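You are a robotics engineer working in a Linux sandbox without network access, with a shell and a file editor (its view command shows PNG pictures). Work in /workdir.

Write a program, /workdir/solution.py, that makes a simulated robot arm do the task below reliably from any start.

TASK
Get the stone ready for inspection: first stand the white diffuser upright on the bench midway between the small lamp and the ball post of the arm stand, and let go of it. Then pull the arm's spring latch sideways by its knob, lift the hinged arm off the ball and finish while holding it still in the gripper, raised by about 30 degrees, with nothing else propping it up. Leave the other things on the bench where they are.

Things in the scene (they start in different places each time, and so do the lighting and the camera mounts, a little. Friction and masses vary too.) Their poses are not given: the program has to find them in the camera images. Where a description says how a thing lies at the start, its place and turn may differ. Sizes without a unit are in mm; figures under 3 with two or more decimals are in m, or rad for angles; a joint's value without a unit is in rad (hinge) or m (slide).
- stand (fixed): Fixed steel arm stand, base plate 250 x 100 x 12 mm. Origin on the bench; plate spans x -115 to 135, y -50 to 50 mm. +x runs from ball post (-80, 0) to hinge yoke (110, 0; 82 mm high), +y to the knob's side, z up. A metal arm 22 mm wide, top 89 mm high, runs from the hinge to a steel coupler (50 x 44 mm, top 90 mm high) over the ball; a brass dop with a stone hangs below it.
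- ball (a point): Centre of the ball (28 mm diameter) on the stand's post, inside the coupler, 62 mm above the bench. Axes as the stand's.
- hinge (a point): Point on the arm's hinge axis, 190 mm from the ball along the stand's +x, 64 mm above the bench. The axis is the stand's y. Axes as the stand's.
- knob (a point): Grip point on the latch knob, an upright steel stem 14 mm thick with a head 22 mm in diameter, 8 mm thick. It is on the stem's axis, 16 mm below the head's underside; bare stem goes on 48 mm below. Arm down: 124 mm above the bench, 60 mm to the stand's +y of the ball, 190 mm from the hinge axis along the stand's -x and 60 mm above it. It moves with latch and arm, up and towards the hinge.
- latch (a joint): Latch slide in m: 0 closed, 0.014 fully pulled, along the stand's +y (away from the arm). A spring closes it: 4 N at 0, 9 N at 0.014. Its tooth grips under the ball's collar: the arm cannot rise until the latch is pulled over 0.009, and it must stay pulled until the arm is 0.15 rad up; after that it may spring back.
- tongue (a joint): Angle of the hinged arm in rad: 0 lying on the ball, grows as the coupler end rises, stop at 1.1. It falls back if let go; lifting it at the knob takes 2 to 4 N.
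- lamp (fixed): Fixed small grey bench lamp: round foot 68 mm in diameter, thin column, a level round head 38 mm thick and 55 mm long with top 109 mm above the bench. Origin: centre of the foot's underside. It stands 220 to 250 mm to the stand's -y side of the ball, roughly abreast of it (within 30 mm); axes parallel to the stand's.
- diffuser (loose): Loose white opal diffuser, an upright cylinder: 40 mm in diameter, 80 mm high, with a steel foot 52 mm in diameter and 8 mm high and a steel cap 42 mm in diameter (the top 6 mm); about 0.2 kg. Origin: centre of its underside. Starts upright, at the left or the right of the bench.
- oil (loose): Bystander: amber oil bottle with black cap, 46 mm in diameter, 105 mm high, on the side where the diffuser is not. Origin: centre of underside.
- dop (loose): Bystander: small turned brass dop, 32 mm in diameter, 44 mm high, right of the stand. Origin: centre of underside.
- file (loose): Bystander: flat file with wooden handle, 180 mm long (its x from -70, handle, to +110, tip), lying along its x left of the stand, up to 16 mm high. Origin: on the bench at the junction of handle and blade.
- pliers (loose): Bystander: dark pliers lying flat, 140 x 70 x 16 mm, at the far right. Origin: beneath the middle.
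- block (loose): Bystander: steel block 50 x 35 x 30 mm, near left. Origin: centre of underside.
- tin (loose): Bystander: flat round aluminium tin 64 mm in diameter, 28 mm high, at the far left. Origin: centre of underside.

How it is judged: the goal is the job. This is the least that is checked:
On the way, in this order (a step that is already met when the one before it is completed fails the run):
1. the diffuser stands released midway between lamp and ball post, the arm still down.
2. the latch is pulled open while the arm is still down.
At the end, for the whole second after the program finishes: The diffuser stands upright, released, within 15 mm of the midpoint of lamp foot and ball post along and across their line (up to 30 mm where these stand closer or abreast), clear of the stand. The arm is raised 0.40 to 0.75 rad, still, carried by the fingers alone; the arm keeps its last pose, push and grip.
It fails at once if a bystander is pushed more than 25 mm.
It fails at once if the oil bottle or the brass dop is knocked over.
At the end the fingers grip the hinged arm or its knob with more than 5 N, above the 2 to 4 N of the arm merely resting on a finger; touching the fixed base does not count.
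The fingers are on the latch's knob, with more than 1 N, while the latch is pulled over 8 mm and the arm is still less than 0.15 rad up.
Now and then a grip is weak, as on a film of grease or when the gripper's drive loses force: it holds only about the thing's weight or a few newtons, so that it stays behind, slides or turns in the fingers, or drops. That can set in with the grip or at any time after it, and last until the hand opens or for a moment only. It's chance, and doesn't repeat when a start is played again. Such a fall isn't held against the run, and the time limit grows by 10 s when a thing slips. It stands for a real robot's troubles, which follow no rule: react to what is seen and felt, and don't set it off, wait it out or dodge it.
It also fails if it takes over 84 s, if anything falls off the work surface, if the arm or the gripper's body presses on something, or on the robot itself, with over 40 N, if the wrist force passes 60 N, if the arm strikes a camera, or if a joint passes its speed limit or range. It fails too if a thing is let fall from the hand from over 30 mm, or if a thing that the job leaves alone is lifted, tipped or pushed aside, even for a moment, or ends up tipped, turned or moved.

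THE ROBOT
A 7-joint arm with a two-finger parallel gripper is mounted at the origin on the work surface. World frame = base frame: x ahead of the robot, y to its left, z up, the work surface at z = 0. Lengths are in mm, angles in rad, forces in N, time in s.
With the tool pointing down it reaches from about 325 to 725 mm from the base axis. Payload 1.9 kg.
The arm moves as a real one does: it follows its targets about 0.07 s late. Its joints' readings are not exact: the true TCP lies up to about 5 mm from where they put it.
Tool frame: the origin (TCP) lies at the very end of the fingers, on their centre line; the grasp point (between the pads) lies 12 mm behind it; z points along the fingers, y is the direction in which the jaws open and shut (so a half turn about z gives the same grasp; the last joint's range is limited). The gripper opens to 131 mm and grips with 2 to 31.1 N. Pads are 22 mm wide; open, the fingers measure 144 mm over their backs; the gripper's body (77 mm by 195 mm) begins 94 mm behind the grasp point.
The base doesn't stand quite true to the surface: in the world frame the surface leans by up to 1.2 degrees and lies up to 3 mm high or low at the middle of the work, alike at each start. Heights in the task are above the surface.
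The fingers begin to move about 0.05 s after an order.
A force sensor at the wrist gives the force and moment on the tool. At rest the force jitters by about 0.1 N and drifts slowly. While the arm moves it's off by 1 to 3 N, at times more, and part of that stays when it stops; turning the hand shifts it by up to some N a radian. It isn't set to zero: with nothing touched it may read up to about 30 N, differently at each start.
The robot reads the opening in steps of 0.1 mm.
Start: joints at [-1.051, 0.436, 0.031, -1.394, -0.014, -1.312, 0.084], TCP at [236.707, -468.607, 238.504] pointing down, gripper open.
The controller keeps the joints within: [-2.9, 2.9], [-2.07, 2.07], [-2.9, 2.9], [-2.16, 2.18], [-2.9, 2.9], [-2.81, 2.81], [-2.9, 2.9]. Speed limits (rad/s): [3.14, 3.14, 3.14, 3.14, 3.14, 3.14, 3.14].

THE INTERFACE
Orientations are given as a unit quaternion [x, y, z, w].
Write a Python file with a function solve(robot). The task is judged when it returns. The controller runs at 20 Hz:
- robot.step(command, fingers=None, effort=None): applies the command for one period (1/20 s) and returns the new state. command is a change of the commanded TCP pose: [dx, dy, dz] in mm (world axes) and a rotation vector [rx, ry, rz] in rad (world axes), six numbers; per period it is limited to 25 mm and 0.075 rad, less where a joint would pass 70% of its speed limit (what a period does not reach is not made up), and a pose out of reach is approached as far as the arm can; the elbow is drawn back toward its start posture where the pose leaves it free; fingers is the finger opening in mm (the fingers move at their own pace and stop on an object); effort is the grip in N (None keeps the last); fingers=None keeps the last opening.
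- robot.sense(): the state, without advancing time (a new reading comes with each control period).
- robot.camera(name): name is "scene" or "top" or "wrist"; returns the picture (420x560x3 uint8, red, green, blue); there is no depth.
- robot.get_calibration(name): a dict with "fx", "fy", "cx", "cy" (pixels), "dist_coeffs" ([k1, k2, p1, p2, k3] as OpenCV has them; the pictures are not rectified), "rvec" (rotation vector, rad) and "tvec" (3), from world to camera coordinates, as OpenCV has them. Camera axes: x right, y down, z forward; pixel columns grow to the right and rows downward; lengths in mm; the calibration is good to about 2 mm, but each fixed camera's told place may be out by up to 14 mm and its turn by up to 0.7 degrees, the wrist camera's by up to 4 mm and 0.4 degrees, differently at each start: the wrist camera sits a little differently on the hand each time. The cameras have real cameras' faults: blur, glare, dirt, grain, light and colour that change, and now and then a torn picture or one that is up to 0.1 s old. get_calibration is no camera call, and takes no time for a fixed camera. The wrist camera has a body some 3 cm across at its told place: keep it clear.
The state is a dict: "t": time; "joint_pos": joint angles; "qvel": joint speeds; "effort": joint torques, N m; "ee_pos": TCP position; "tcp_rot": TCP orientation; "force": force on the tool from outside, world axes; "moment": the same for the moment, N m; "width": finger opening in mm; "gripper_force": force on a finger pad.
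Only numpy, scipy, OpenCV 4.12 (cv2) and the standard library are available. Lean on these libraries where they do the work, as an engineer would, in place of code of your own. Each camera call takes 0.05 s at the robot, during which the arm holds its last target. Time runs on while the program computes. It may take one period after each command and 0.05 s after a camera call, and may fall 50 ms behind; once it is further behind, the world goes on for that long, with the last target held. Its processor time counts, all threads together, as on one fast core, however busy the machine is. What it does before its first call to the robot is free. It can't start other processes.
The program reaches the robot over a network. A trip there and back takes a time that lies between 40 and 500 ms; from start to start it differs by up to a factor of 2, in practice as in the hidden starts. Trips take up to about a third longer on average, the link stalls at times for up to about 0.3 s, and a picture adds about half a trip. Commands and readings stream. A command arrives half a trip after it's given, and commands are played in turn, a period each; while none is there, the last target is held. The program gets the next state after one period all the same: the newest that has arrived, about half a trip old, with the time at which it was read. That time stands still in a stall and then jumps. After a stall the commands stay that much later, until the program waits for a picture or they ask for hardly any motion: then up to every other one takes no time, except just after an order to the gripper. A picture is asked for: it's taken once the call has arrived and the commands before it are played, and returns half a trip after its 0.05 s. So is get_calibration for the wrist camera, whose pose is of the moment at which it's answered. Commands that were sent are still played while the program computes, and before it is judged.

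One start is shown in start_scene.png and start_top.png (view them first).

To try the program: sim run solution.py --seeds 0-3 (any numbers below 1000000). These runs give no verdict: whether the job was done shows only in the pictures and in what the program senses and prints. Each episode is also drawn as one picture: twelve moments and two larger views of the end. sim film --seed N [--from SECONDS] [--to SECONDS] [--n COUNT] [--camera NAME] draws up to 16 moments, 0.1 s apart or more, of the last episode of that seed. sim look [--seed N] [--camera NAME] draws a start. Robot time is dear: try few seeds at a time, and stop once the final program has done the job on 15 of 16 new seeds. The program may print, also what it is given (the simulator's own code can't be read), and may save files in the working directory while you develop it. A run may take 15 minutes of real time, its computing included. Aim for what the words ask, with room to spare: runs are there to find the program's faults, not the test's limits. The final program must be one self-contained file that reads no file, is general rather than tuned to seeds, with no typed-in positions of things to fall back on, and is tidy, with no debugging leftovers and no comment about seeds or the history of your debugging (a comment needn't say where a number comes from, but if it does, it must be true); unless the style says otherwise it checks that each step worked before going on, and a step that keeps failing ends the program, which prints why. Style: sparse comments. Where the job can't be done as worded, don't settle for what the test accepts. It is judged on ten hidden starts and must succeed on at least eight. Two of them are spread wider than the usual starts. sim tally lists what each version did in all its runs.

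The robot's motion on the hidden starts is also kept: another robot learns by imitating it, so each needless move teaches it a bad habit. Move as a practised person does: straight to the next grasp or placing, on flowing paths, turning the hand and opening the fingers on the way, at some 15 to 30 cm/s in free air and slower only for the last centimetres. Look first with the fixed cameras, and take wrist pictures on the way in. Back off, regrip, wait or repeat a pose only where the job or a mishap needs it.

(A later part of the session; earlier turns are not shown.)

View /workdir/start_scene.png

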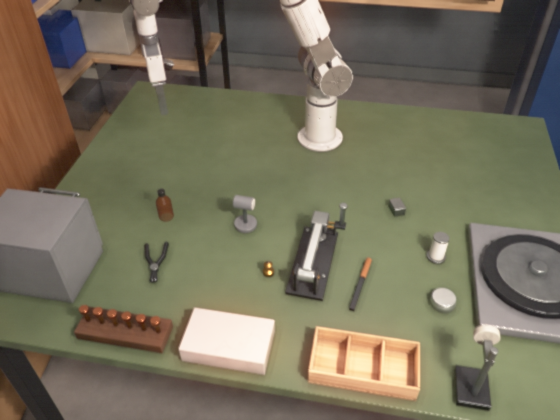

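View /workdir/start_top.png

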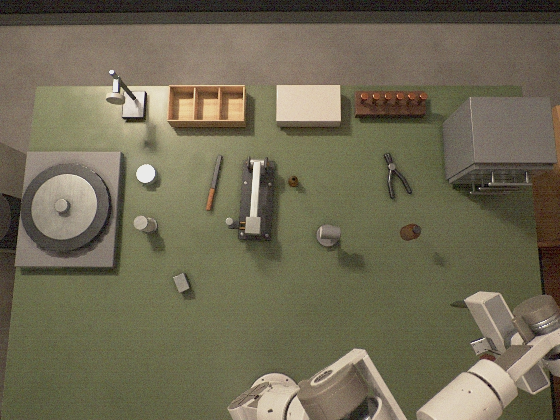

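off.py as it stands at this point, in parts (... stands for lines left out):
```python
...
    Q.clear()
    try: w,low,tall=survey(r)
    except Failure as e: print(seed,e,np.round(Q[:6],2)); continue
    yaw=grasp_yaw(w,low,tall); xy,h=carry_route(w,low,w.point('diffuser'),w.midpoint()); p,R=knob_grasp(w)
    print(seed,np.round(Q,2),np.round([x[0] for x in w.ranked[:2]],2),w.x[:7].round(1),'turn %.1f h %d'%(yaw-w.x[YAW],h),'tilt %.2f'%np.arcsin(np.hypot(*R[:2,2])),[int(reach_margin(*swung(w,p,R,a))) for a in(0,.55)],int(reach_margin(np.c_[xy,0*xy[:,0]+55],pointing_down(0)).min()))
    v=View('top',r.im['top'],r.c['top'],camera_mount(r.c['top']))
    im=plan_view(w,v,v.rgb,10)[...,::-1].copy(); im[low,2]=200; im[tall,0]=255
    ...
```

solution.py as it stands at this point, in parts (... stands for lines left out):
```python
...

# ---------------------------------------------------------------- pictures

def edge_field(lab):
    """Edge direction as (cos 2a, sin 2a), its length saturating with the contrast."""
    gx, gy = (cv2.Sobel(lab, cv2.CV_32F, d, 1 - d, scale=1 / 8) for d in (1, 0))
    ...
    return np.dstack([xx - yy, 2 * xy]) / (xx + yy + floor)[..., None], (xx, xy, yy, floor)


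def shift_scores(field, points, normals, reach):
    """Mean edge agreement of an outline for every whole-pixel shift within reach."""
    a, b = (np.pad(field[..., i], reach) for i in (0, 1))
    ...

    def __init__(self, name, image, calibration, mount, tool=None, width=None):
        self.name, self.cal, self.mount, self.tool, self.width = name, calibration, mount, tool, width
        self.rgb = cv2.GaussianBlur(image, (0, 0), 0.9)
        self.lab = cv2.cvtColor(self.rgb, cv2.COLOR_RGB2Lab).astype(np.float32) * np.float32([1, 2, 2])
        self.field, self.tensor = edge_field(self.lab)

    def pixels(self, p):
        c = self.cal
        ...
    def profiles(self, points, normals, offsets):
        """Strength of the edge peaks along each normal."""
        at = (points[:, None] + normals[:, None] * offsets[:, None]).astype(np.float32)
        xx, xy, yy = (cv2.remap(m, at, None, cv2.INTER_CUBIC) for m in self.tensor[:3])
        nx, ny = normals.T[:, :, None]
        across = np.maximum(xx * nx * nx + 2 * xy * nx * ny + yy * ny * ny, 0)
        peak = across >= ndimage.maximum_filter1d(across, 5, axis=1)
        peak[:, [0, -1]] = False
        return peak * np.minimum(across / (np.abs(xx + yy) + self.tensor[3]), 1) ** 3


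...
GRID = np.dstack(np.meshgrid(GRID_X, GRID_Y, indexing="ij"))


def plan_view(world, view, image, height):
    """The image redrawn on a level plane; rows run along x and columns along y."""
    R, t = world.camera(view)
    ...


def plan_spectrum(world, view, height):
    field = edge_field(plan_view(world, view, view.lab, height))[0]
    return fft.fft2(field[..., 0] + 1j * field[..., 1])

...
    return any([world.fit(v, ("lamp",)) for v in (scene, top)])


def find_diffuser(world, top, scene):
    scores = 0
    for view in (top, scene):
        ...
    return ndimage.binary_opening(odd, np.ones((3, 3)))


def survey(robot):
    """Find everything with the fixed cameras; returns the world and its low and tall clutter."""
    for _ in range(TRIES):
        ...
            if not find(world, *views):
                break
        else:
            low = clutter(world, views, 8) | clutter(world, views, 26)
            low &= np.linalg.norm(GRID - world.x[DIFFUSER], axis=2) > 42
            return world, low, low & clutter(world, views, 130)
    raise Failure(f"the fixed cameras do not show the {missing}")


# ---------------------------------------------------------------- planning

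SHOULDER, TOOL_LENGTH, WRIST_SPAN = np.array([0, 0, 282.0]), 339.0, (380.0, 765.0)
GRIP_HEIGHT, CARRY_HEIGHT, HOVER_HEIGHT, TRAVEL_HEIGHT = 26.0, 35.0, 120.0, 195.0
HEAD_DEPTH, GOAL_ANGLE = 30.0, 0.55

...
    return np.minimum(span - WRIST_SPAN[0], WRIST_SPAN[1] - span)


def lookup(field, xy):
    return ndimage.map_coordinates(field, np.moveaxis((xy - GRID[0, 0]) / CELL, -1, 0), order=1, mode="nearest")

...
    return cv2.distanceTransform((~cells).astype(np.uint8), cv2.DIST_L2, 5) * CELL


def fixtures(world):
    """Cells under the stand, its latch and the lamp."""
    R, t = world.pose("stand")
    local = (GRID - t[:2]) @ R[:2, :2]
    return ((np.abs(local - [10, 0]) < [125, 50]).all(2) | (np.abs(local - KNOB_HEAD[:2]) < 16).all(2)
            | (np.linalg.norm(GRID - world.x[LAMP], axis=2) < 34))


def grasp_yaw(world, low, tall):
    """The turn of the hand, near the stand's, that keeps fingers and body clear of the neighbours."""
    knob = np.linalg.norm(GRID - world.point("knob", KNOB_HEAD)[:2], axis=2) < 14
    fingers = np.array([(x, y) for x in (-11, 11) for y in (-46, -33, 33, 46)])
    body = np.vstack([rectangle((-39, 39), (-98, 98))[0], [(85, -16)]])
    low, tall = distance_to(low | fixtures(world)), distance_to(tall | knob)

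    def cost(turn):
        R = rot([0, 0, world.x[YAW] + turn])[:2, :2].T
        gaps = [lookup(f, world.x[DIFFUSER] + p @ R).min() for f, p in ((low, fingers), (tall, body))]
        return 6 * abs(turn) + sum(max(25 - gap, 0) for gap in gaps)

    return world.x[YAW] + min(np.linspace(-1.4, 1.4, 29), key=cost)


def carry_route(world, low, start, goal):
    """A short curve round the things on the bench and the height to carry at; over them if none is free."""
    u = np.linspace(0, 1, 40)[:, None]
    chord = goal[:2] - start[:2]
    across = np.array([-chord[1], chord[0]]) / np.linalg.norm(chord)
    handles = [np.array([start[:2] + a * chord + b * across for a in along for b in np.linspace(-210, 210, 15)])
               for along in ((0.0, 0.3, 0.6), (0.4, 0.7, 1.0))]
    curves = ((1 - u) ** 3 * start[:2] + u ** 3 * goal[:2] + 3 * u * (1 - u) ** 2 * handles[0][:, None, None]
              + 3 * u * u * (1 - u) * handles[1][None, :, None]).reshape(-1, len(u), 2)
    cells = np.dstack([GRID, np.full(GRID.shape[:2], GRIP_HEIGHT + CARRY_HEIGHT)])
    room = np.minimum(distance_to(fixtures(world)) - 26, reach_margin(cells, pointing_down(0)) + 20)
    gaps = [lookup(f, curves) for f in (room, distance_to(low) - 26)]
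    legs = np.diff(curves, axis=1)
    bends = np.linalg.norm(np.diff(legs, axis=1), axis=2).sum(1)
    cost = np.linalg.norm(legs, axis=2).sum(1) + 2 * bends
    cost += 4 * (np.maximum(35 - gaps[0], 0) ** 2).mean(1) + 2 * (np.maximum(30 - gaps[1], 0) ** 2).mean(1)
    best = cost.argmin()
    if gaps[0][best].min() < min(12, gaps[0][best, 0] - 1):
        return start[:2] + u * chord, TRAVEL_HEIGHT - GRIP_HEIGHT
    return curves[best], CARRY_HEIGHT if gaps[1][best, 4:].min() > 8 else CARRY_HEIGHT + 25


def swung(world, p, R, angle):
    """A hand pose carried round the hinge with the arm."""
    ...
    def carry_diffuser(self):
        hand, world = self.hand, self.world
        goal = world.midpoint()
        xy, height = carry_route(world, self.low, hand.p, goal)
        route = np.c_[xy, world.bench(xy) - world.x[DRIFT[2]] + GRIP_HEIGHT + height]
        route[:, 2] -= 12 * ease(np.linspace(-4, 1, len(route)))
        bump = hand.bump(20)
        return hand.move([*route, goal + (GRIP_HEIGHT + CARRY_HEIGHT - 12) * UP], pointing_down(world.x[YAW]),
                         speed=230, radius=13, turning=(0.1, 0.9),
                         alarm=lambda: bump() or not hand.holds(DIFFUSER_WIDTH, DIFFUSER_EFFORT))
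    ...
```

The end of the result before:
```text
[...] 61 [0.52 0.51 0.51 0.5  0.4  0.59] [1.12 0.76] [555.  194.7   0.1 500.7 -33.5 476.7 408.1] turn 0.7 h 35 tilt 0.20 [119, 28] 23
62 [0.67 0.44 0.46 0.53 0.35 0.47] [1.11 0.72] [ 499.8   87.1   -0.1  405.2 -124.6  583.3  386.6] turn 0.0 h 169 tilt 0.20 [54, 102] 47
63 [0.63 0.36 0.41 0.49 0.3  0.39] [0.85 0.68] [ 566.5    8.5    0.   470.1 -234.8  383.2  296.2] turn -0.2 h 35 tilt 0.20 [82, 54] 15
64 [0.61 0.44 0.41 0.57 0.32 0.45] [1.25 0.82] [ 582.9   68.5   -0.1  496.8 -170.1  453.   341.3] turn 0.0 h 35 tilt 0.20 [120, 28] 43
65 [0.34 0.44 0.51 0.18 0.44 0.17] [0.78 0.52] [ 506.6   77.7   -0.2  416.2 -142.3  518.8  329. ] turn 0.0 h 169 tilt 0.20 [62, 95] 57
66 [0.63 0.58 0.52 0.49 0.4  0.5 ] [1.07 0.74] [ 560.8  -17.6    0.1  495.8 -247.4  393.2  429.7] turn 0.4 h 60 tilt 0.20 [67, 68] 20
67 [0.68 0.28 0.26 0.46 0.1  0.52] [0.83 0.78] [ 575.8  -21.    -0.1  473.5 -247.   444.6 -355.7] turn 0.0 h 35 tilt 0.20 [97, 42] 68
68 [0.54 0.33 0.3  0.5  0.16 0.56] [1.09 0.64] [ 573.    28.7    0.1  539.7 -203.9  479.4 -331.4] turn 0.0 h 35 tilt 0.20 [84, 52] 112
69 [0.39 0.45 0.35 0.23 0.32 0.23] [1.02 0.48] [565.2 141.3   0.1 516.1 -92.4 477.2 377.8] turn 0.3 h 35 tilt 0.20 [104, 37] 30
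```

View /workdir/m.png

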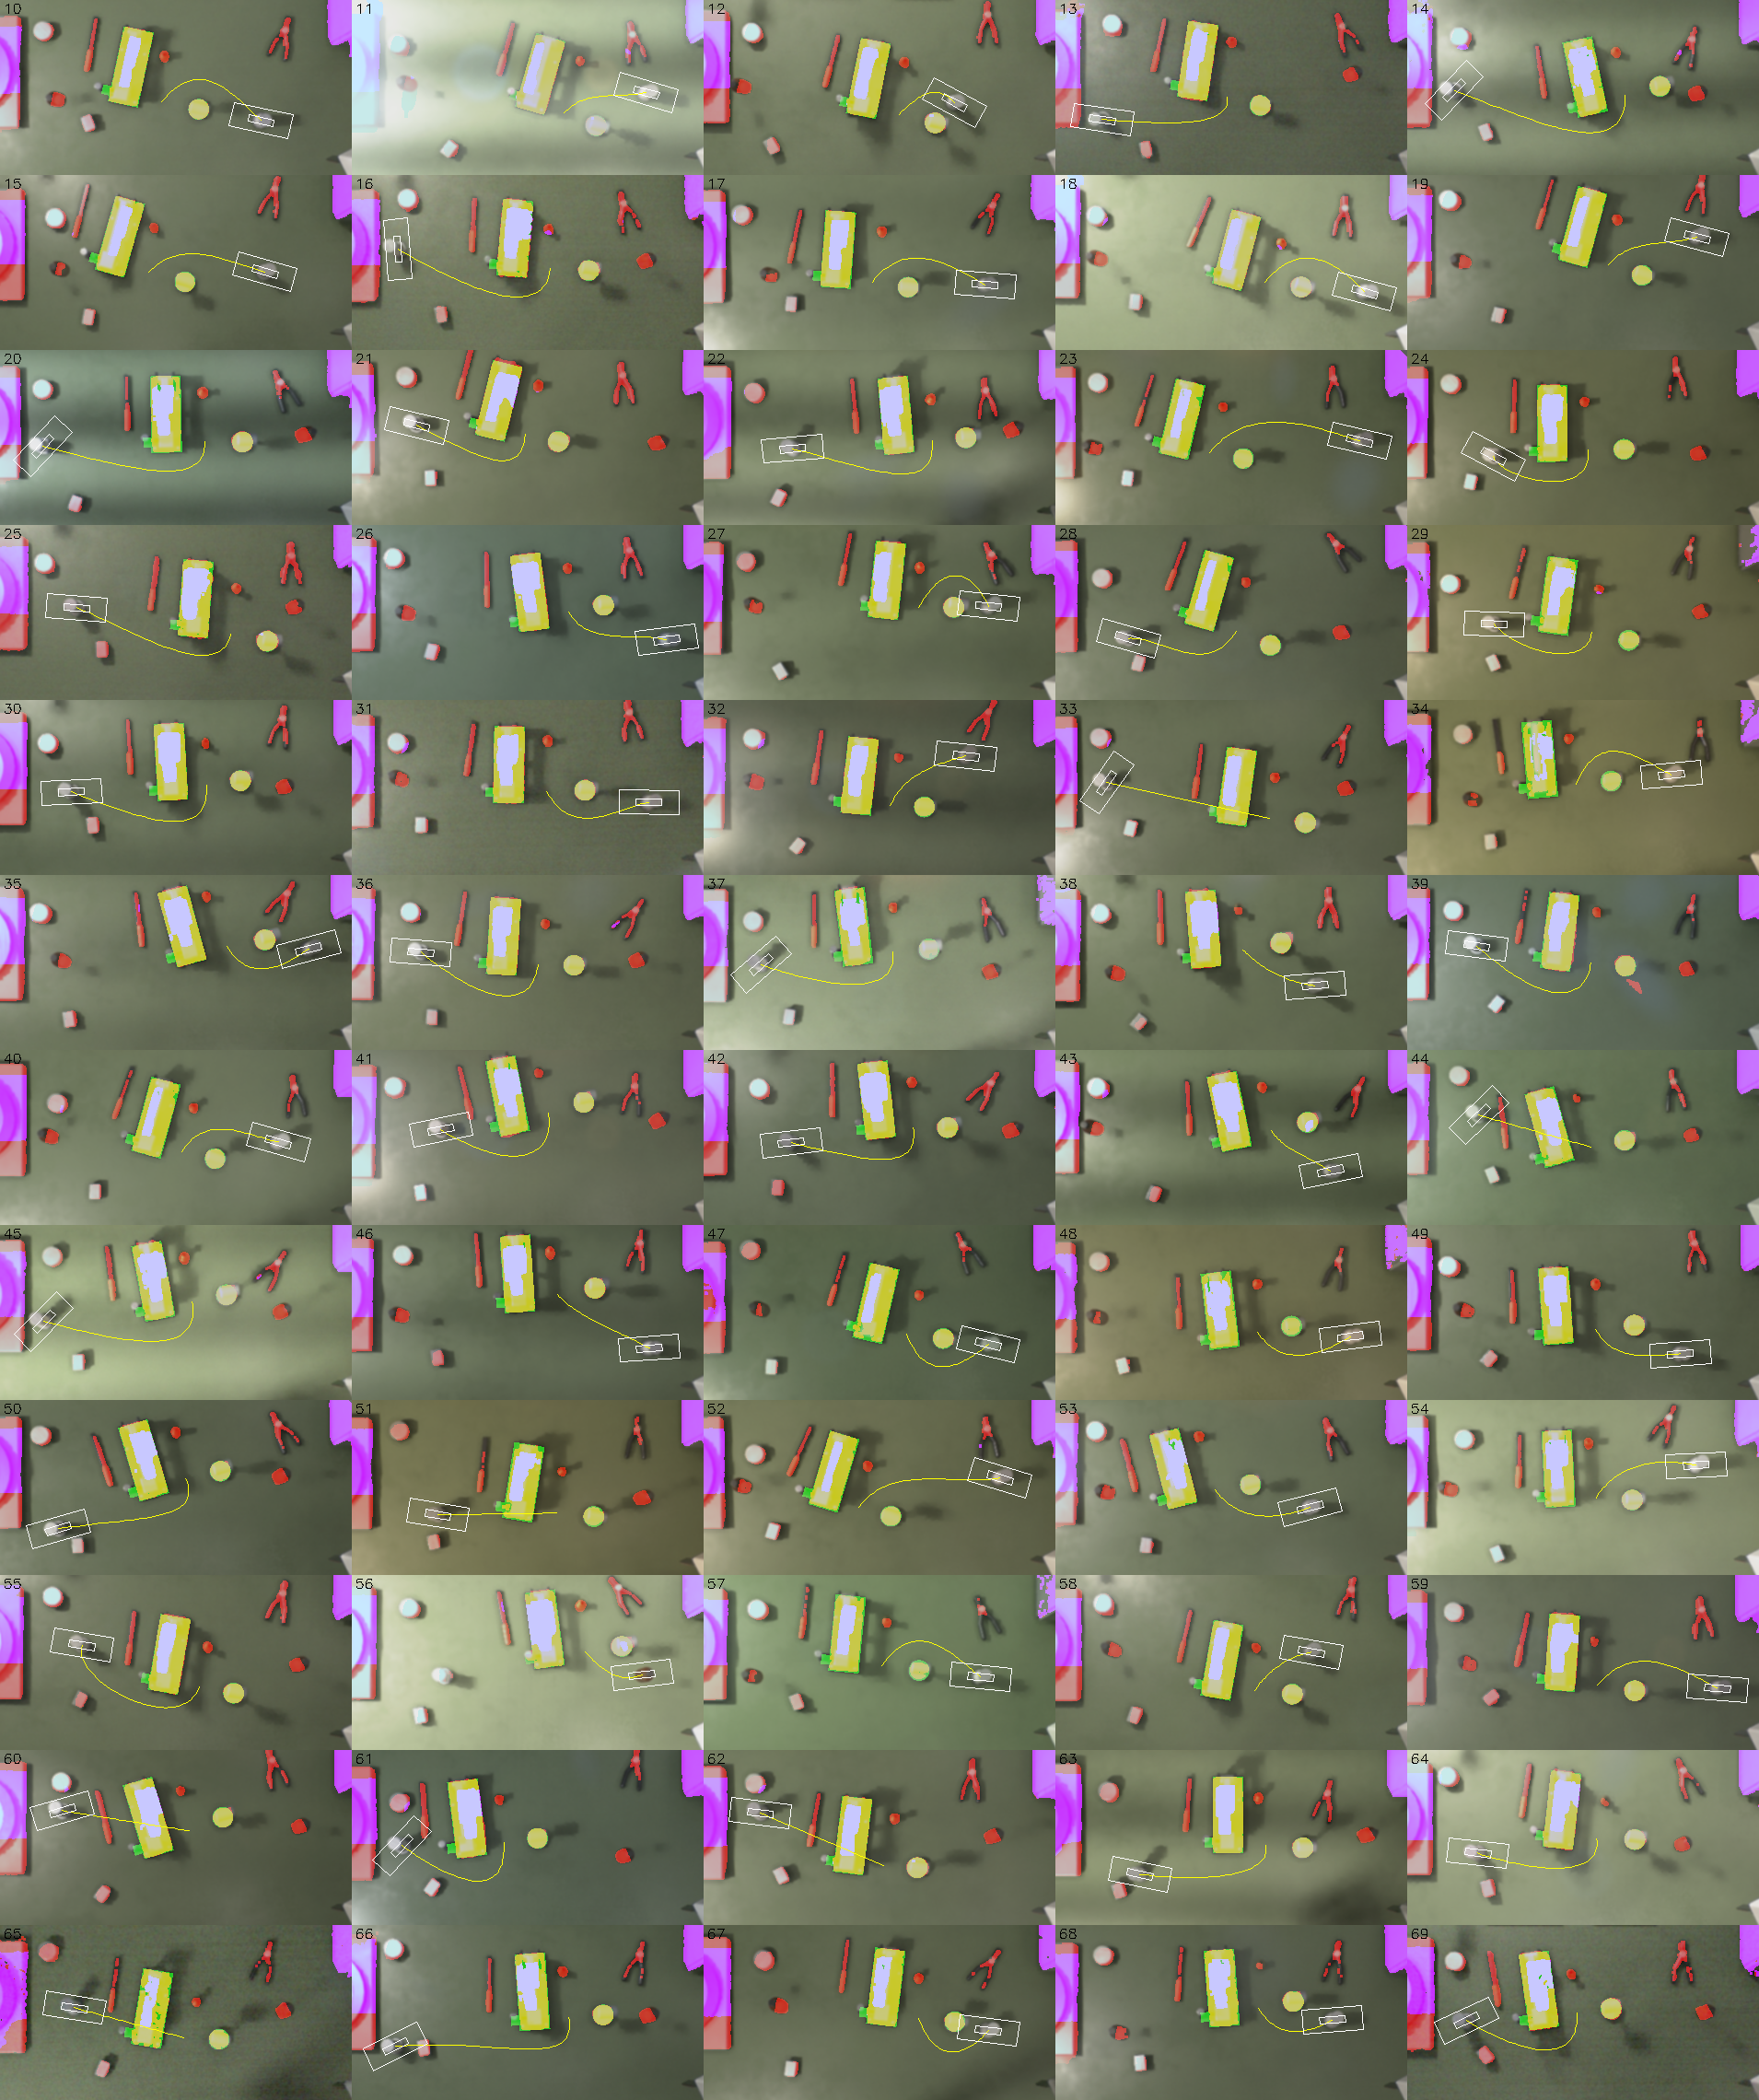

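```bash
cd /workdir; python3 - <<'E'
s=open('solution.py').read()
def rep(a,b):
    global s
    assert a in s,a
    s=s.replace(a,b)
a=s.index("def edge_field");b=s.index("def shift_scores")
s=s[:a]+'''def edge_tensor(lab):
    """Products of the colour gradients (xx, xy, yy), each channel weighed against its own grain."""
    gx, gy = (cv2.Sobel(lab, cv2.CV_32F, d, 1 - d, scale=1 / 8) for d in (1, 0))
    grain = np.median(gx[::4, ::4] ** 2 + gy[::4, ::4] ** 2, axis=(0, 1))
    weights = 1 / (10 * grain + [4, 1, 1])
    return [cv2.transform(m, weights[None]) for m in (gx * gx, gx * gy, gy * gy)]


def edge_field(xx, xy, yy):
    """Edge direction as (cos 2a, sin 2a), its length saturating with the contrast."""
    return np.dstack([xx - yy, 2 * xy]) / (xx + yy + 1)[..., None]


'''+s[b:]
rep('''        self.rgb = cv2.GaussianBlur(image, (0, 0), 0.9)
        self.lab = cv2.cvtColor(self.rgb, cv2.COLOR_RGB2Lab).astype(np.float32) * np.float32([1, 2, 2])
        self.field, self.tensor = edge_field(self.lab)
''','''        grain = np.mean(np.minimum(cv2.absdiff(image, cv2.blur(image, (3, 3)))[::3, ::3], 12))
        self.rgb = cv2.GaussianBlur(image, (0, 0), np.clip(0.7 + 0.15 * grain, 0.9, 1.4))
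        self.lab = cv2.cvtColor(self.rgb, cv2.COLOR_RGB2Lab).astype(np.float32)
        self.tensor = edge_tensor(self.lab)
        self.field = edge_field(*self.tensor)
''')
rep("for m in self.tensor[:3])","for m in self.tensor)")
rep("np.abs(xx + yy) + self.tensor[3])","np.abs(xx + yy) + 1)")
rep("field = edge_field(plan_view(world, view, view.lab, height))[0]","field = edge_field(*edge_tensor(plan_view(world, view, view.lab, height)))")
a=s.index("def find_diffuser");b=s.index("def survey")
s=s[:a]+'''def whiteness(world, view):
    """How far the diffuser's side, as placed now, is from dark or amber: 0 to 1."""
    side = np.array([(0, y, z) for y in (-8, 0, 8) for z in (15, 25, 35)], float)
    ring = np.c_[circle(80)[0], np.zeros(len(circle(80)[0]))]
    body, around = (np.median(cv2.remap(view.lab, world.project(view, "diffuser", p)[None].astype(np.float32),
                                        None, cv2.INTER_LINEAR)[0], axis=0) for p in (side, ring))
    world.feat = body[0] / max(around[0], 1), body[1] - around[1], body[1]-128
    return float(np.interp(body[0] / max(around[0], 1), (0.7, 1.1), (0.2, 1)))


def find_diffuser(world, top, scene):
    scores = 0
    for view in (top, scene):
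        rims = sum(plan_spectrum(world, view, z) * outline_spectrum(*circle(r)) for z, r in ((80, 21), (6, 26)))
        scores = scores + ndimage.maximum_filter(fft.ifft2(rims).real, 5)
    scores = ndimage.gaussian_filter(scores, 1)
    taken = on_stand(world, (-130, 150), (-65, 65)) | near(world.x[LAMP], 45)
    scores[taken | near((0, 0), 300) | ~near((0, 0), 760)] = -1
    ranked = []
    for xy in peaks(scores, 8):
        world.x[DIFFUSER] = xy
        score = sum(world.agreement(v, ("diffuser",), ("lamp",)) for v in (top, scene))
        ranked.append((score * whiteness(world, scene), *xy, score, *world.feat))
    world.ranked = sorted(ranked)[::-1]
    world.reset(DIFFUSER, max(ranked)[1:3], 10)
    return max(ranked)[0] > 0.55 and any([world.fit(v, ("diffuser",), ("lamp",)) for v in (scene, top)])


def not_bench(world, view, height):
    rgb = np.log(cv2.blur(plan_view(world, view, view.rgb, height), (3, 3)) + np.float32(8))
    tint = rgb[..., ::2] - rgb[..., 1:2]
    bench = np.median(tint[:140:4, 60:-60:4], axis=(0, 1))
    return np.linalg.norm(tint - bench, axis=2) > 0.55 * np.linalg.norm(bench)


def find_clutter(world, top, scene):
    """Cells under the other things on the bench, and those under things that reach the gripper's body."""
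    seen = {z: [not_bench(world, v, z) for v in (top, scene)] for z in (8, 26, 125)}
    core = ndimage.binary_opening(np.logical_and(*seen[8]) | np.logical_and(*seen[26]), np.ones((3, 3)))
    low = core | ((distance_to(core) < 15) & seen[26][0])
    low &= ~(near(world.x[DIFFUSER], 45) | near(world.x[LAMP], 50) | on_stand(world, (-135, 155), (-70, 80)))
    labels, count = ndimage.label(core)
    high = ndimage.binary_dilation(np.logical_and(*seen[125]), iterations=2)
    share = ndimage.mean(high, labels, np.arange(count + 1))
    world.share = share[labels[150,10]], share[labels[110,415]]
    return low, low & core & (share[labels] > 0.85)


'''+s[b:]
rep('''            low = clutter(world, views, 8) | clutter(world, views, 26)
            low &= np.linalg.norm(GRID - world.x[DIFFUSER], axis=2) > 42
            return world, low, low & clutter(world, views, 130)
''','''            return world, *find_clutter(world, *views)
''')
a=s.index("def lookup");b=s.index("def swung")
s=s[:a]+'''def fixtures(world):
    """Cells under the lamp and the upper parts of the stand."""
    return (on_stand(world, (-105, 135), (-25, 25)) | on_stand(world, (-95, -65), (0, 72))
            | near(world.x[LAMP], 36))


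def grasp_yaw(world, low, tall):
    """The turn of the hand, near the stand's, that keeps fingers and body clear of the neighbours."""
    fingers = np.array([(x, y) for x in (-11, 11) for y in (-44, -33, 33, 44)])
    body = np.vstack([rectangle((-39, 39), (-98, 98))[0], [(85, -16)]])
    low = distance_to(low | fixtures(world))
    tall = distance_to(tall | near(world.point("knob", KNOB_HEAD)[:2], 14))

    def cost(turn):
        R = rot([0, 0, world.x[YAW] + turn])[:2, :2].T
        gaps = [lookup(f, world.x[DIFFUSER] + p @ R).min() for f, p in ((low, fingers), (tall, body))]
        return 6 * abs(turn) + sum(max(22 - gap, 0) for gap in gaps)

    return world.x[YAW] + min(np.linspace(-1.4, 1.4, 29), key=cost)


def carry_route(world, low, start, goal):
    """A short, low curve round the things on the bench, and its height; over them if there is no room."""
    u = np.linspace(0, 1, 40)[:, None]
    chord = goal - start
    across = np.array([-chord[1], chord[0]]) / np.linalg.norm(chord)
    handles = [np.array([start + a * chord + b * across for a in along for b in np.linspace(-210, 210, 15)])
               for along in ((0.0, 0.3, 0.6), (0.4, 0.7, 1.0))]
    curves = ((1 - u) ** 3 * start + u ** 3 * goal + 3 * u * (1 - u) ** 2 * handles[0][:, None, None]
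              + 3 * u * u * (1 - u) * handles[1][None, :, None]).reshape(-1, len(u), 2)
    reach = reach_margin(np.insert(curves, 2, GRIP_HEIGHT + CARRY_HEIGHT, axis=2), pointing_down(0))
    fixed, loose, plate = (lookup(distance_to(cells), curves) - radius for cells, radius in
                           ((fixtures(world), 24), (low, 26), (on_stand(world, (-115, 135), (-50, 50)), 26)))
    legs = np.diff(curves, axis=1)
    cost = np.linalg.norm(legs, axis=2).sum(1) + 2 * np.linalg.norm(np.diff(legs, axis=1), axis=2).sum(1)
    for gap, wanted, weight in ((fixed, 35, 4), (loose, 30, 2), (plate, 20, 0.5), (reach, 15, 4)):
        cost += weight * (np.maximum(wanted - gap, 0) ** 2).mean(1)
    free = (fixed.min(1) > min(15, fixed[0, 0] - 2)) & (reach.min(1) > min(0, reach[0, -1] - 2))
    if not free.any():
        return start + u * chord, 175.0
    best = np.where(free, cost, np.inf).argmin()
    return curves[best], CARRY_HEIGHT + (0 if loose[best, 4:].min() > 5 else 20)


'''+s[b:]
rep("def plan_view(",'''def near(xy, radius):
    return np.hypot(GRID_X[:, None] - xy[0], GRID_Y - xy[1]) < radius


def on_stand(world, x, y):
    R, t = world.pose("stand")
    u, v = np.moveaxis((GRID - t[:2]) @ R[:2, :2], 2, 0)
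    return (u > x[0]) & (u < x[1]) & (v > y[0]) & (v < y[1])


def distance_to(cells):
    return cv2.distanceTransform((~cells).astype(np.uint8), cv2.DIST_L2, 5) * CELL


def lookup(field, xy):
    return ndimage.map_coordinates(field, np.moveaxis((xy - GRID[0, 0]) / CELL, -1, 0), order=1, mode="nearest")


def plan_view(''')
rep("GRIP_HEIGHT, CARRY_HEIGHT, HOVER_HEIGHT, TRAVEL_HEIGHT = 26.0, 35.0, 120.0, 195.0","GRIP_HEIGHT, CARRY_HEIGHT, HOVER_HEIGHT = 24.0, 40.0, 120.0")
rep("carry_route(world, self.low, hand.p, goal)","carry_route(world, self.low, hand.p[:2], goal[:2])")
rep("route[:, 2] -= 12 *","route[:, 2] -= 15 *"); rep("CARRY_HEIGHT - 12","CARRY_HEIGHT - 15")
open('solution.py','w').write(s)
s=open('off.py').read()
rep("w.point('diffuser'),w.midpoint())","w.point('diffuser')[:2],w.midpoint()[:2])")
rep("np.round([x[0] for x in w.ranked[:2]],2),w.x[:7].round(1)","np.round([x[0] for x in w.ranked[:2]],2),[np.round(x[1:],1).tolist() for x in w.ranked[:2]],np.round(w.share,2)")
rep("""'tilt %.2f'%np.arcsin(np.hypot(*R[:2,2])),[int(reach_margin(*swung(w,p,R,a))) for a in(0,.55)],""","")
open('off.py','w').write(s)
E
OMP_NUM_THREADS=1 python3 off.py
```

View /workdir/m.png

```text
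10 [0.58 0.52 0.51 0.49 0.32 0.47] [1.32 0.54] [[400.0, -279.0, 1.3, 1.3, 5.3, -2.0], [403.0, 543.0, 0.5, 1.1, 3.5, -1.0]] [1.   0.63] turn 0.0 h 40 93
11 [0.6  0.44 0.51 0.51 0.35 0.54] [1.41 0.68] [[490.0, -387.0, 1.4, 1.7, 5.0, -1.0], [628.0, 414.0, 0.7, 1.1, 8.6, 1.0]] [1.  0.7] turn 0.0 h 40 72
12 [0.61 0.44 0.5  0.56 0.42 0.51] [1.46 0.67] [[457.0, -246.0, 1.5, 1.8, 7.5, -0.2], [652.0, 390.0, 0.7, 1.1, 7.3, -2.0]] [1.   0.66] turn 0.0 h 40 56
13 [0.4  0.52 0.48 0.39 0.35 0.4 ] [1.14 0.64] [[403.0, 420.0, 1.1, 1.4, 9.3, -0.3], [310.0, 270.0, 0.8, 1.0, 9.1, -0.1]] [1.   0.67] turn -0.8 h 40 59
14 [0.66 0.37 0.29 0.46 0.28 0.48] [1.17 0.79] [[496.0, 420.0, 1.2, 1.6, 8.0, 0.0], [652.0, 390.0, 0.8, 1.3, 8.4, 0.0]] [1.  0.7] turn 0.6 h 40 2
15 [0.44 0.5  0.39 0.43 0.36 0.58] [1.37 0.82] [[478.0, -291.0, 1.4, 1.6, 6.5, -1.5], [631.0, 384.0, 0.8, 1.2, 9.0, -0.0]] [0.99 0.64] turn 0.0 h 40 112
16 [0.53 0.4  0.36 0.38 0.25 0.41] [0.99 0.72] [[550.0, 423.0, 1.0, 1.4, 4.1, 0.0], [343.0, 276.0, 0.7, 1.1, 5.0, -1.0]] [0.99 0.64] turn -0.9 h 40 45
17 [0.64 0.59 0.54 0.54 0.39 0.35] [1.33 0.68] [[433.0, -345.0, 1.3, 1.2, 5.0, -4.0], [373.0, 273.0, 1.0, 1.0, 8.2, -1.8]] [1.   0.64] turn 0.0 h 40 74
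18 [0.66 0.4  0.47 0.56 0.37 0.47] [1.45 0.62] [[412.0, -435.0, 1.5, 1.8, 5.0, -1.0], [568.0, -156.0, 0.6, 1.2, 9.7, 3.4]] [1.   0.74] turn 0.0 h 40 87
19 [0.64 0.44 0.51 0.46 0.35 0.44] [1.3  0.55] [[589.0, -372.0, 1.3, 1.4, 7.1, -0.9], [421.0, 531.0, 0.6, 1.2, 3.4, -2.3]] [0.98 0.64] turn 0.0 h 40 61
20 [0.63 0.54 0.47 0.52 0.13 0.2 ] [0.73 0.59] [[631.0, 423.0, 0.7, 1.4, 7.0, 0.0], [652.0, 114.0, 0.6, 1.1, -0.5, -7.0]] [1.   0.61] turn 0.0 h 175 -18
21 the fixed cameras do not show the diffuser [0.6  0.32 0.3  0.54 0.6  0.32]
22 [0.69 0.54 0.55 0.49 0.14 0.11] [0.68 0.62] [[640.0, 399.0, 0.7, 1.4, 5.0, 0.0], [295.0, 324.0, 0.6, 1.4, 8.2, 0.2]] [1.   0.79] turn 0.0 h 40 2
23 [0.56 0.56 0.54 0.54 0.36 0.42] [1.37 0.63] [[496.0, -417.0, 1.4, 1.4, 4.3, -7.7], [400.0, 540.0, 0.6, 1.2, -1.2, -7.0]] [1.   0.62] turn 0.0 h 40 93
24 [0.71 0.61 0.5  0.52 0.4  0.62] [0.85 0.6 ] [[442.0, 291.0, 1.3, 0.9, 6.9, -1.0], [361.0, 348.0, 0.9, 0.9, 7.8, -0.2]] [1.   0.64] turn -0.5 h 40 19
25 [0.57 0.39 0.42 0.47 0.33 0.39] [1.22 0.81] [[523.0, 321.0, 1.2, 1.6, 5.0, -1.0], [637.0, 414.0, 0.8, 1.1, 5.9, -0.1]] [1.   0.65] turn 0.0 h 40 16
26 [0.71 0.57 0.49 0.56 0.36 0.44] [1.51 0.88] [[415.0, -453.0, 1.5, 1.8, 6.0, -3.0], [379.0, 300.0, 0.9, 1.1, 9.0, -2.0]] [1.   0.65] turn 0.0 h 40 121
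27 [0.68 0.53 0.57 0.51 0.41 0.5 ] [0.95 0.54] [[526.0, -357.0, 1.3, 1.0, 9.2, -1.9], [634.0, -132.0, 0.8, 0.9, 4.9, -4.4]] [1.   0.66] turn 0.0 h 40 112
28 [0.6  0.44 0.53 0.37 0.13 0.21] [0.71 0.57] [[604.0, 420.0, 0.7, 1.6, 9.4, -2.6], [343.0, 285.0, 0.7, 1.0, 8.3, -3.7]] [1.   0.62] turn 0.0 h 40 20
29 [0.64 0.43 0.37 0.49 0.3  0.57] [0.87 0.77] [[469.0, 288.0, 1.2, 1.0, 5.7, -0.3], [580.0, 426.0, 0.8, 1.4, 11.0, 5.0]] [0.97 0.64] turn 0.0 h 40 26
30 [0.61 0.53 0.46 0.56 0.42 0.49] [1.24 0.84] [[493.0, 339.0, 1.2, 1.6, 10.6, -0.4], [628.0, 408.0, 0.8, 1.2, 9.8, 0.6]] [1.   0.65] turn 0.0 h 40 50
31 [0.51 0.53 0.52 0.4  0.41 0.4 ] [1.35 0.81] [[457.0, -396.0, 1.4, 1.5, 7.1, -1.0], [631.0, 417.0, 0.8, 1.3, 12.4, 2.0]] [1.   0.68] turn 0.0 h 40 70
32 [0.56 0.54 0.5  0.46 0.41 0.42] [1.37 0.72] [[607.0, -282.0, 1.4, 1.2, 9.7, 2.7], [643.0, 402.0, 0.7, 1.6, 11.3, 3.3]] [1.  0.6] turn 0.0 h 40 80
33 [0.74 0.51 0.52 0.52 0.18 0.33] [0.77 0.72] [[376.0, 315.0, 0.9, 1.0, 8.9, -1.0], [637.0, 414.0, 0.7, 1.5, 11.1, 2.1]] [1.   0.63] turn 0.0 h 175 31
34 [0.67 0.43 0.4  0.52 0.26 0.53] [1.03 0.73] [[550.0, -288.0, 1.2, 1.0, 5.0, -1.0], [655.0, 384.0, 0.7, 1.9, 5.6, -0.4]] [0.05 0.66] turn 0.0 h 40 123
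35 [0.63 0.57 0.47 0.59 0.37 0.41] [1.38 0.56] [[550.0, -432.0, 1.4, 1.4, 8.1, 0.1], [412.0, 534.0, 0.6, 1.3, 4.1, -2.0]] [1.   0.64] turn 0.0 h 40 57
36 [0.62 0.6  0.52 0.51 0.42 0.53] [1.33 0.84] [[538.0, 348.0, 1.3, 1.1, 9.0, -1.0], [649.0, 372.0, 0.8, 1.3, 11.0, 1.0]] [1.   0.64] turn 0.0 h 40 55
37 [0.7  0.52 0.51 0.52 0.14 0.16] [0.74 0.69] [[619.0, 405.0, 0.7, 2.1, 5.4, -1.2], [331.0, 282.0, 1.0, 0.9, 7.7, -0.3]] [1.   0.63] turn 0.0 h 40 10
38 [0.63 0.47 0.33 0.61 0.27 0.43] [1.37 0.81] [[430.0, -273.0, 1.4, 1.5, 3.1, -3.9], [637.0, 414.0, 0.8, 1.1, 8.1, -2.9]] [0.99 0.67] turn 0.0 h 40 119
39 [0.52 0.47 0.46 0.27 0.14 0.31] [0.8  0.78] [[373.0, 264.0, 0.9, 1.1, 6.2, -5.0], [643.0, 405.0, 0.8, 1.4, 6.6, -4.4]] [1.   0.69] turn 0.0 h 40 55
40 [0.64 0.46 0.51 0.41 0.34 0.53] [1.27 0.83] [[493.0, -333.0, 1.4, 1.1, 5.0, -5.0], [334.0, 252.0, 1.0, 1.0, 8.6, -2.8]] [1.   0.65] turn 0.0 h 40 91
41 [0.62 0.6  0.51 0.52 0.38 0.58] [0.73 0.53] [[529.0, 282.0, 1.3, 0.9, 6.2, -3.8], [400.0, 531.0, 0.5, 1.2, 2.5, -4.0]] [1.   0.62] turn 0.0 h 40 92
42 [0.61 0.6  0.5  0.59 0.39 0.43] [1.26 0.78] [[487.0, 285.0, 1.3, 1.5, 10.0, 1.0], [643.0, 381.0, 0.8, 1.3, 12.0, 2.0]] [1.   0.68] turn 0.0 h 40 84
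43 [0.7  0.44 0.44 0.55 0.31 0.38] [1.36 0.8 ] [[397.0, -324.0, 1.4, 1.4, 4.3, -0.7], [634.0, 417.0, 0.8, 1.5, 7.6, 1.1]] [1.   0.67] turn 0.0 h 40 135
44 [0.58 0.35 0.31 0.49 0.33 0.54] [1.   0.55] [[577.0, 342.0, 1.2, 1.0, 7.0, -1.0], [412.0, 543.0, 0.5, 1.1, 2.9, -0.1]] [0.05 0.65] turn 0.0 h 60 3
45 [0.68 0.31 0.23 0.55 0.06 0.19] [0.66 0.64] [[667.0, -27.0, 0.8, 1.0, 4.4, -2.3], [700.0, 12.0, 0.6, 1.1, -1.1, -7.2]] [1.  0.7] turn 0.0 h 40 81
46 [0.62 0.6  0.52 0.54 0.37 0.43] [1.44 0.72] [[388.0, -396.0, 1.4, 1.7, 7.2, 0.2], [595.0, -48.0, 0.8, 1.0, -2.1, -6.0]] [1.   0.66] turn 0.0 h 40 155
47 [0.65 0.42 0.5  0.45 0.29 0.5 ] [1.29 0.55] [[400.0, -354.0, 1.3, 1.4, 5.4, -1.0], [550.0, -129.0, 0.6, 1.2, 7.1, 0.1]] [1.   0.04] turn 0.0 h 40 10
48 [0.62 0.3  0.21 0.51 0.19 0.5 ] [1.19 0.61] [[424.0, -387.0, 1.2, 1.5, 6.4, -4.0], [637.0, 414.0, 0.6, 1.3, 5.9, -6.1]] [0.04 0.66] turn 0.0 h 40 41
49 [0.61 0.43 0.39 0.57 0.25 0.46] [1.23 0.81] [[370.0, -318.0, 1.2, 1.7, 6.3, 0.1], [634.0, 417.0, 0.8, 1.3, 10.8, 2.0]] [1.   0.67] turn 0.0 h 40 31
50 the fixed cameras do not show the diffuser [0.58 0.48 0.45 0.51 0.58 0.48]
51 the fixed cameras do not show the diffuser [0.64 0.29 0.43 0.43 0.64 0.29]
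52 [0.6  0.48 0.53 0.55 0.42 0.41] [1.45 0.72] [[538.0, -390.0, 1.4, 1.6, 5.1, -4.9], [595.0, 399.0, 0.7, 1.4, 9.0, -2.0]] [1.   0.64] turn 0.0 h 40 79
53 [0.64 0.44 0.38 0.5  0.25 0.47] [1.29 0.56] [[442.0, -258.0, 1.3, 1.4, 6.2, -2.8], [412.0, 540.0, 0.6, 1.3, 2.8, -3.0]] [1.   0.64] turn 0.0 h 40 52
54 [0.68 0.57 0.47 0.52 0.4  0.48] [1.43 0.72] [[577.0, -369.0, 1.4, 1.6, 5.9, -1.0], [643.0, 378.0, 0.7, 1.3, 7.0, -1.0]] [1.   0.61] turn 0.0 h 40 71
55 [0.62 0.45 0.45 0.43 0.35 0.48] [1.28 0.81] [[565.0, 306.0, 1.3, 1.5, 8.1, -1.9], [547.0, -105.0, 0.8, 1.2, 10.7, 2.7]] [1.   0.72] turn 0.0 h 40 4
56 [0.68 0.39 0.4  0.57 0.31 0.51] [1.2  0.86] [[460.0, 267.0, 1.2, 1.2, 6.4, -2.6], [469.0, -372.0, 1.2, 1.0, 6.3, 0.2]] [0.99 0.66] turn 0.0 h 40 68
57 [0.64 0.54 0.54 0.54 0.4  0.44] [1.48 0.81] [[460.0, -330.0, 1.5, 1.7, 8.4, -2.6], [655.0, 384.0, 0.8, 1.3, 13.0, 0.0]] [0.97 0.65] turn 0.0 h 40 126
58 [0.55 0.49 0.46 0.54 0.39 0.4 ] [1.46 0.77] [[541.0, -261.0, 1.5, 1.7, 7.4, 0.4], [337.0, 300.0, 0.8, 1.1, 8.2, 0.9]] [1.   0.66] turn 0.0 h 40 52
59 [0.59 0.51 0.47 0.49 0.33 0.41] [1.36 0.69] [[421.0, -438.0, 1.4, 1.7, 5.7, 0.0], [643.0, 405.0, 0.7, 1.3, 8.0, 0.0]] [1.   0.63] turn 0.0 h 40 65
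60 [0.55 0.47 0.46 0.53 0.16 0.2 ] [0.85 0.63] [[667.0, 360.0, 0.9, 1.5, 6.1, -3.5], [592.0, 369.0, 1.3, 0.8, 6.0, -4.0]] [1.   0.64] turn 0.0 h 175 -11
61 [0.57 0.55 0.53 0.57 0.14 0.2 ] [0.75 0.6 ] [[601.0, 414.0, 0.8, 1.4, 10.9, -2.1], [349.0, 288.0, 0.8, 1.0, 9.6, -5.4]] [1.   0.65] turn 0.0 h 60 22
62 [0.7  0.49 0.51 0.54 0.08 0.14] [0.61 0.59] [[559.0, -48.0, 0.7, 1.0, 5.3, -1.3], [577.0, 6.0, 0.6, 1.3, -1.6, -6.6]] [1.   0.68] turn 0.0 h 40 44
63 [0.68 0.41 0.47 0.52 0.15 0.13] [0.76 0.33] [[637.0, 393.0, 0.8, 2.2, 4.8, 1.3], [454.0, 225.0, 0.6, 0.9, 1.0, -5.0]] [1.  0.8] turn 0.0 h 40 4
64 [0.66 0.49 0.45 0.6  0.36 0.48] [1.38 0.62] [[454.0, 342.0, 1.4, 1.7, 8.1, -2.0], [412.0, 525.0, 0.6, 1.2, 6.4, -2.0]] [1.   0.65] turn 0.0 h 40 51
65 [0.46 0.5  0.55 0.25 0.14 0.19] [0.77 0.68] [[334.0, 222.0, 0.8, 1.2, 7.4, 0.4], [310.0, 234.0, 0.7, 1.3, 7.4, 0.4]] [1.   0.85] turn 0.0 h 40 0
66 [0.69 0.6  0.57 0.53 0.45 0.5 ] [1.31 0.55] [[397.0, 429.0, 1.3, 1.3, 6.3, -7.0], [412.0, 534.0, 0.6, 1.3, 3.7, -5.0]] [1.   0.68] turn 0.6 h 40 37
67 [0.7  0.37 0.37 0.48 0.18 0.28] [0.96 0.89] [[328.0, 276.0, 1.0, 1.3, 7.0, 1.9], [448.0, -354.0, 1.1, 1.0, 4.4, 0.0]] [1.   0.71] turn 0.0 h 40 13
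68 [0.57 0.47 0.43 0.54 0.22 0.57] [1.27 0.59] [[481.0, -330.0, 1.3, 1.4, 6.6, -5.0], [346.0, 279.0, 0.8, 1.0, 10.5, -4.5]] [1.   0.62] turn 0.0 h 40 112
69 [0.5  0.5  0.42 0.34 0.37 0.35] [1.31 0.59] [[478.0, 381.0, 1.3, 1.8, 8.8, 0.8], [652.0, 390.0, 0.6, 1.2, 6.3, -1.7]] [1.   0.65] turn 0.0 h 40 48
```

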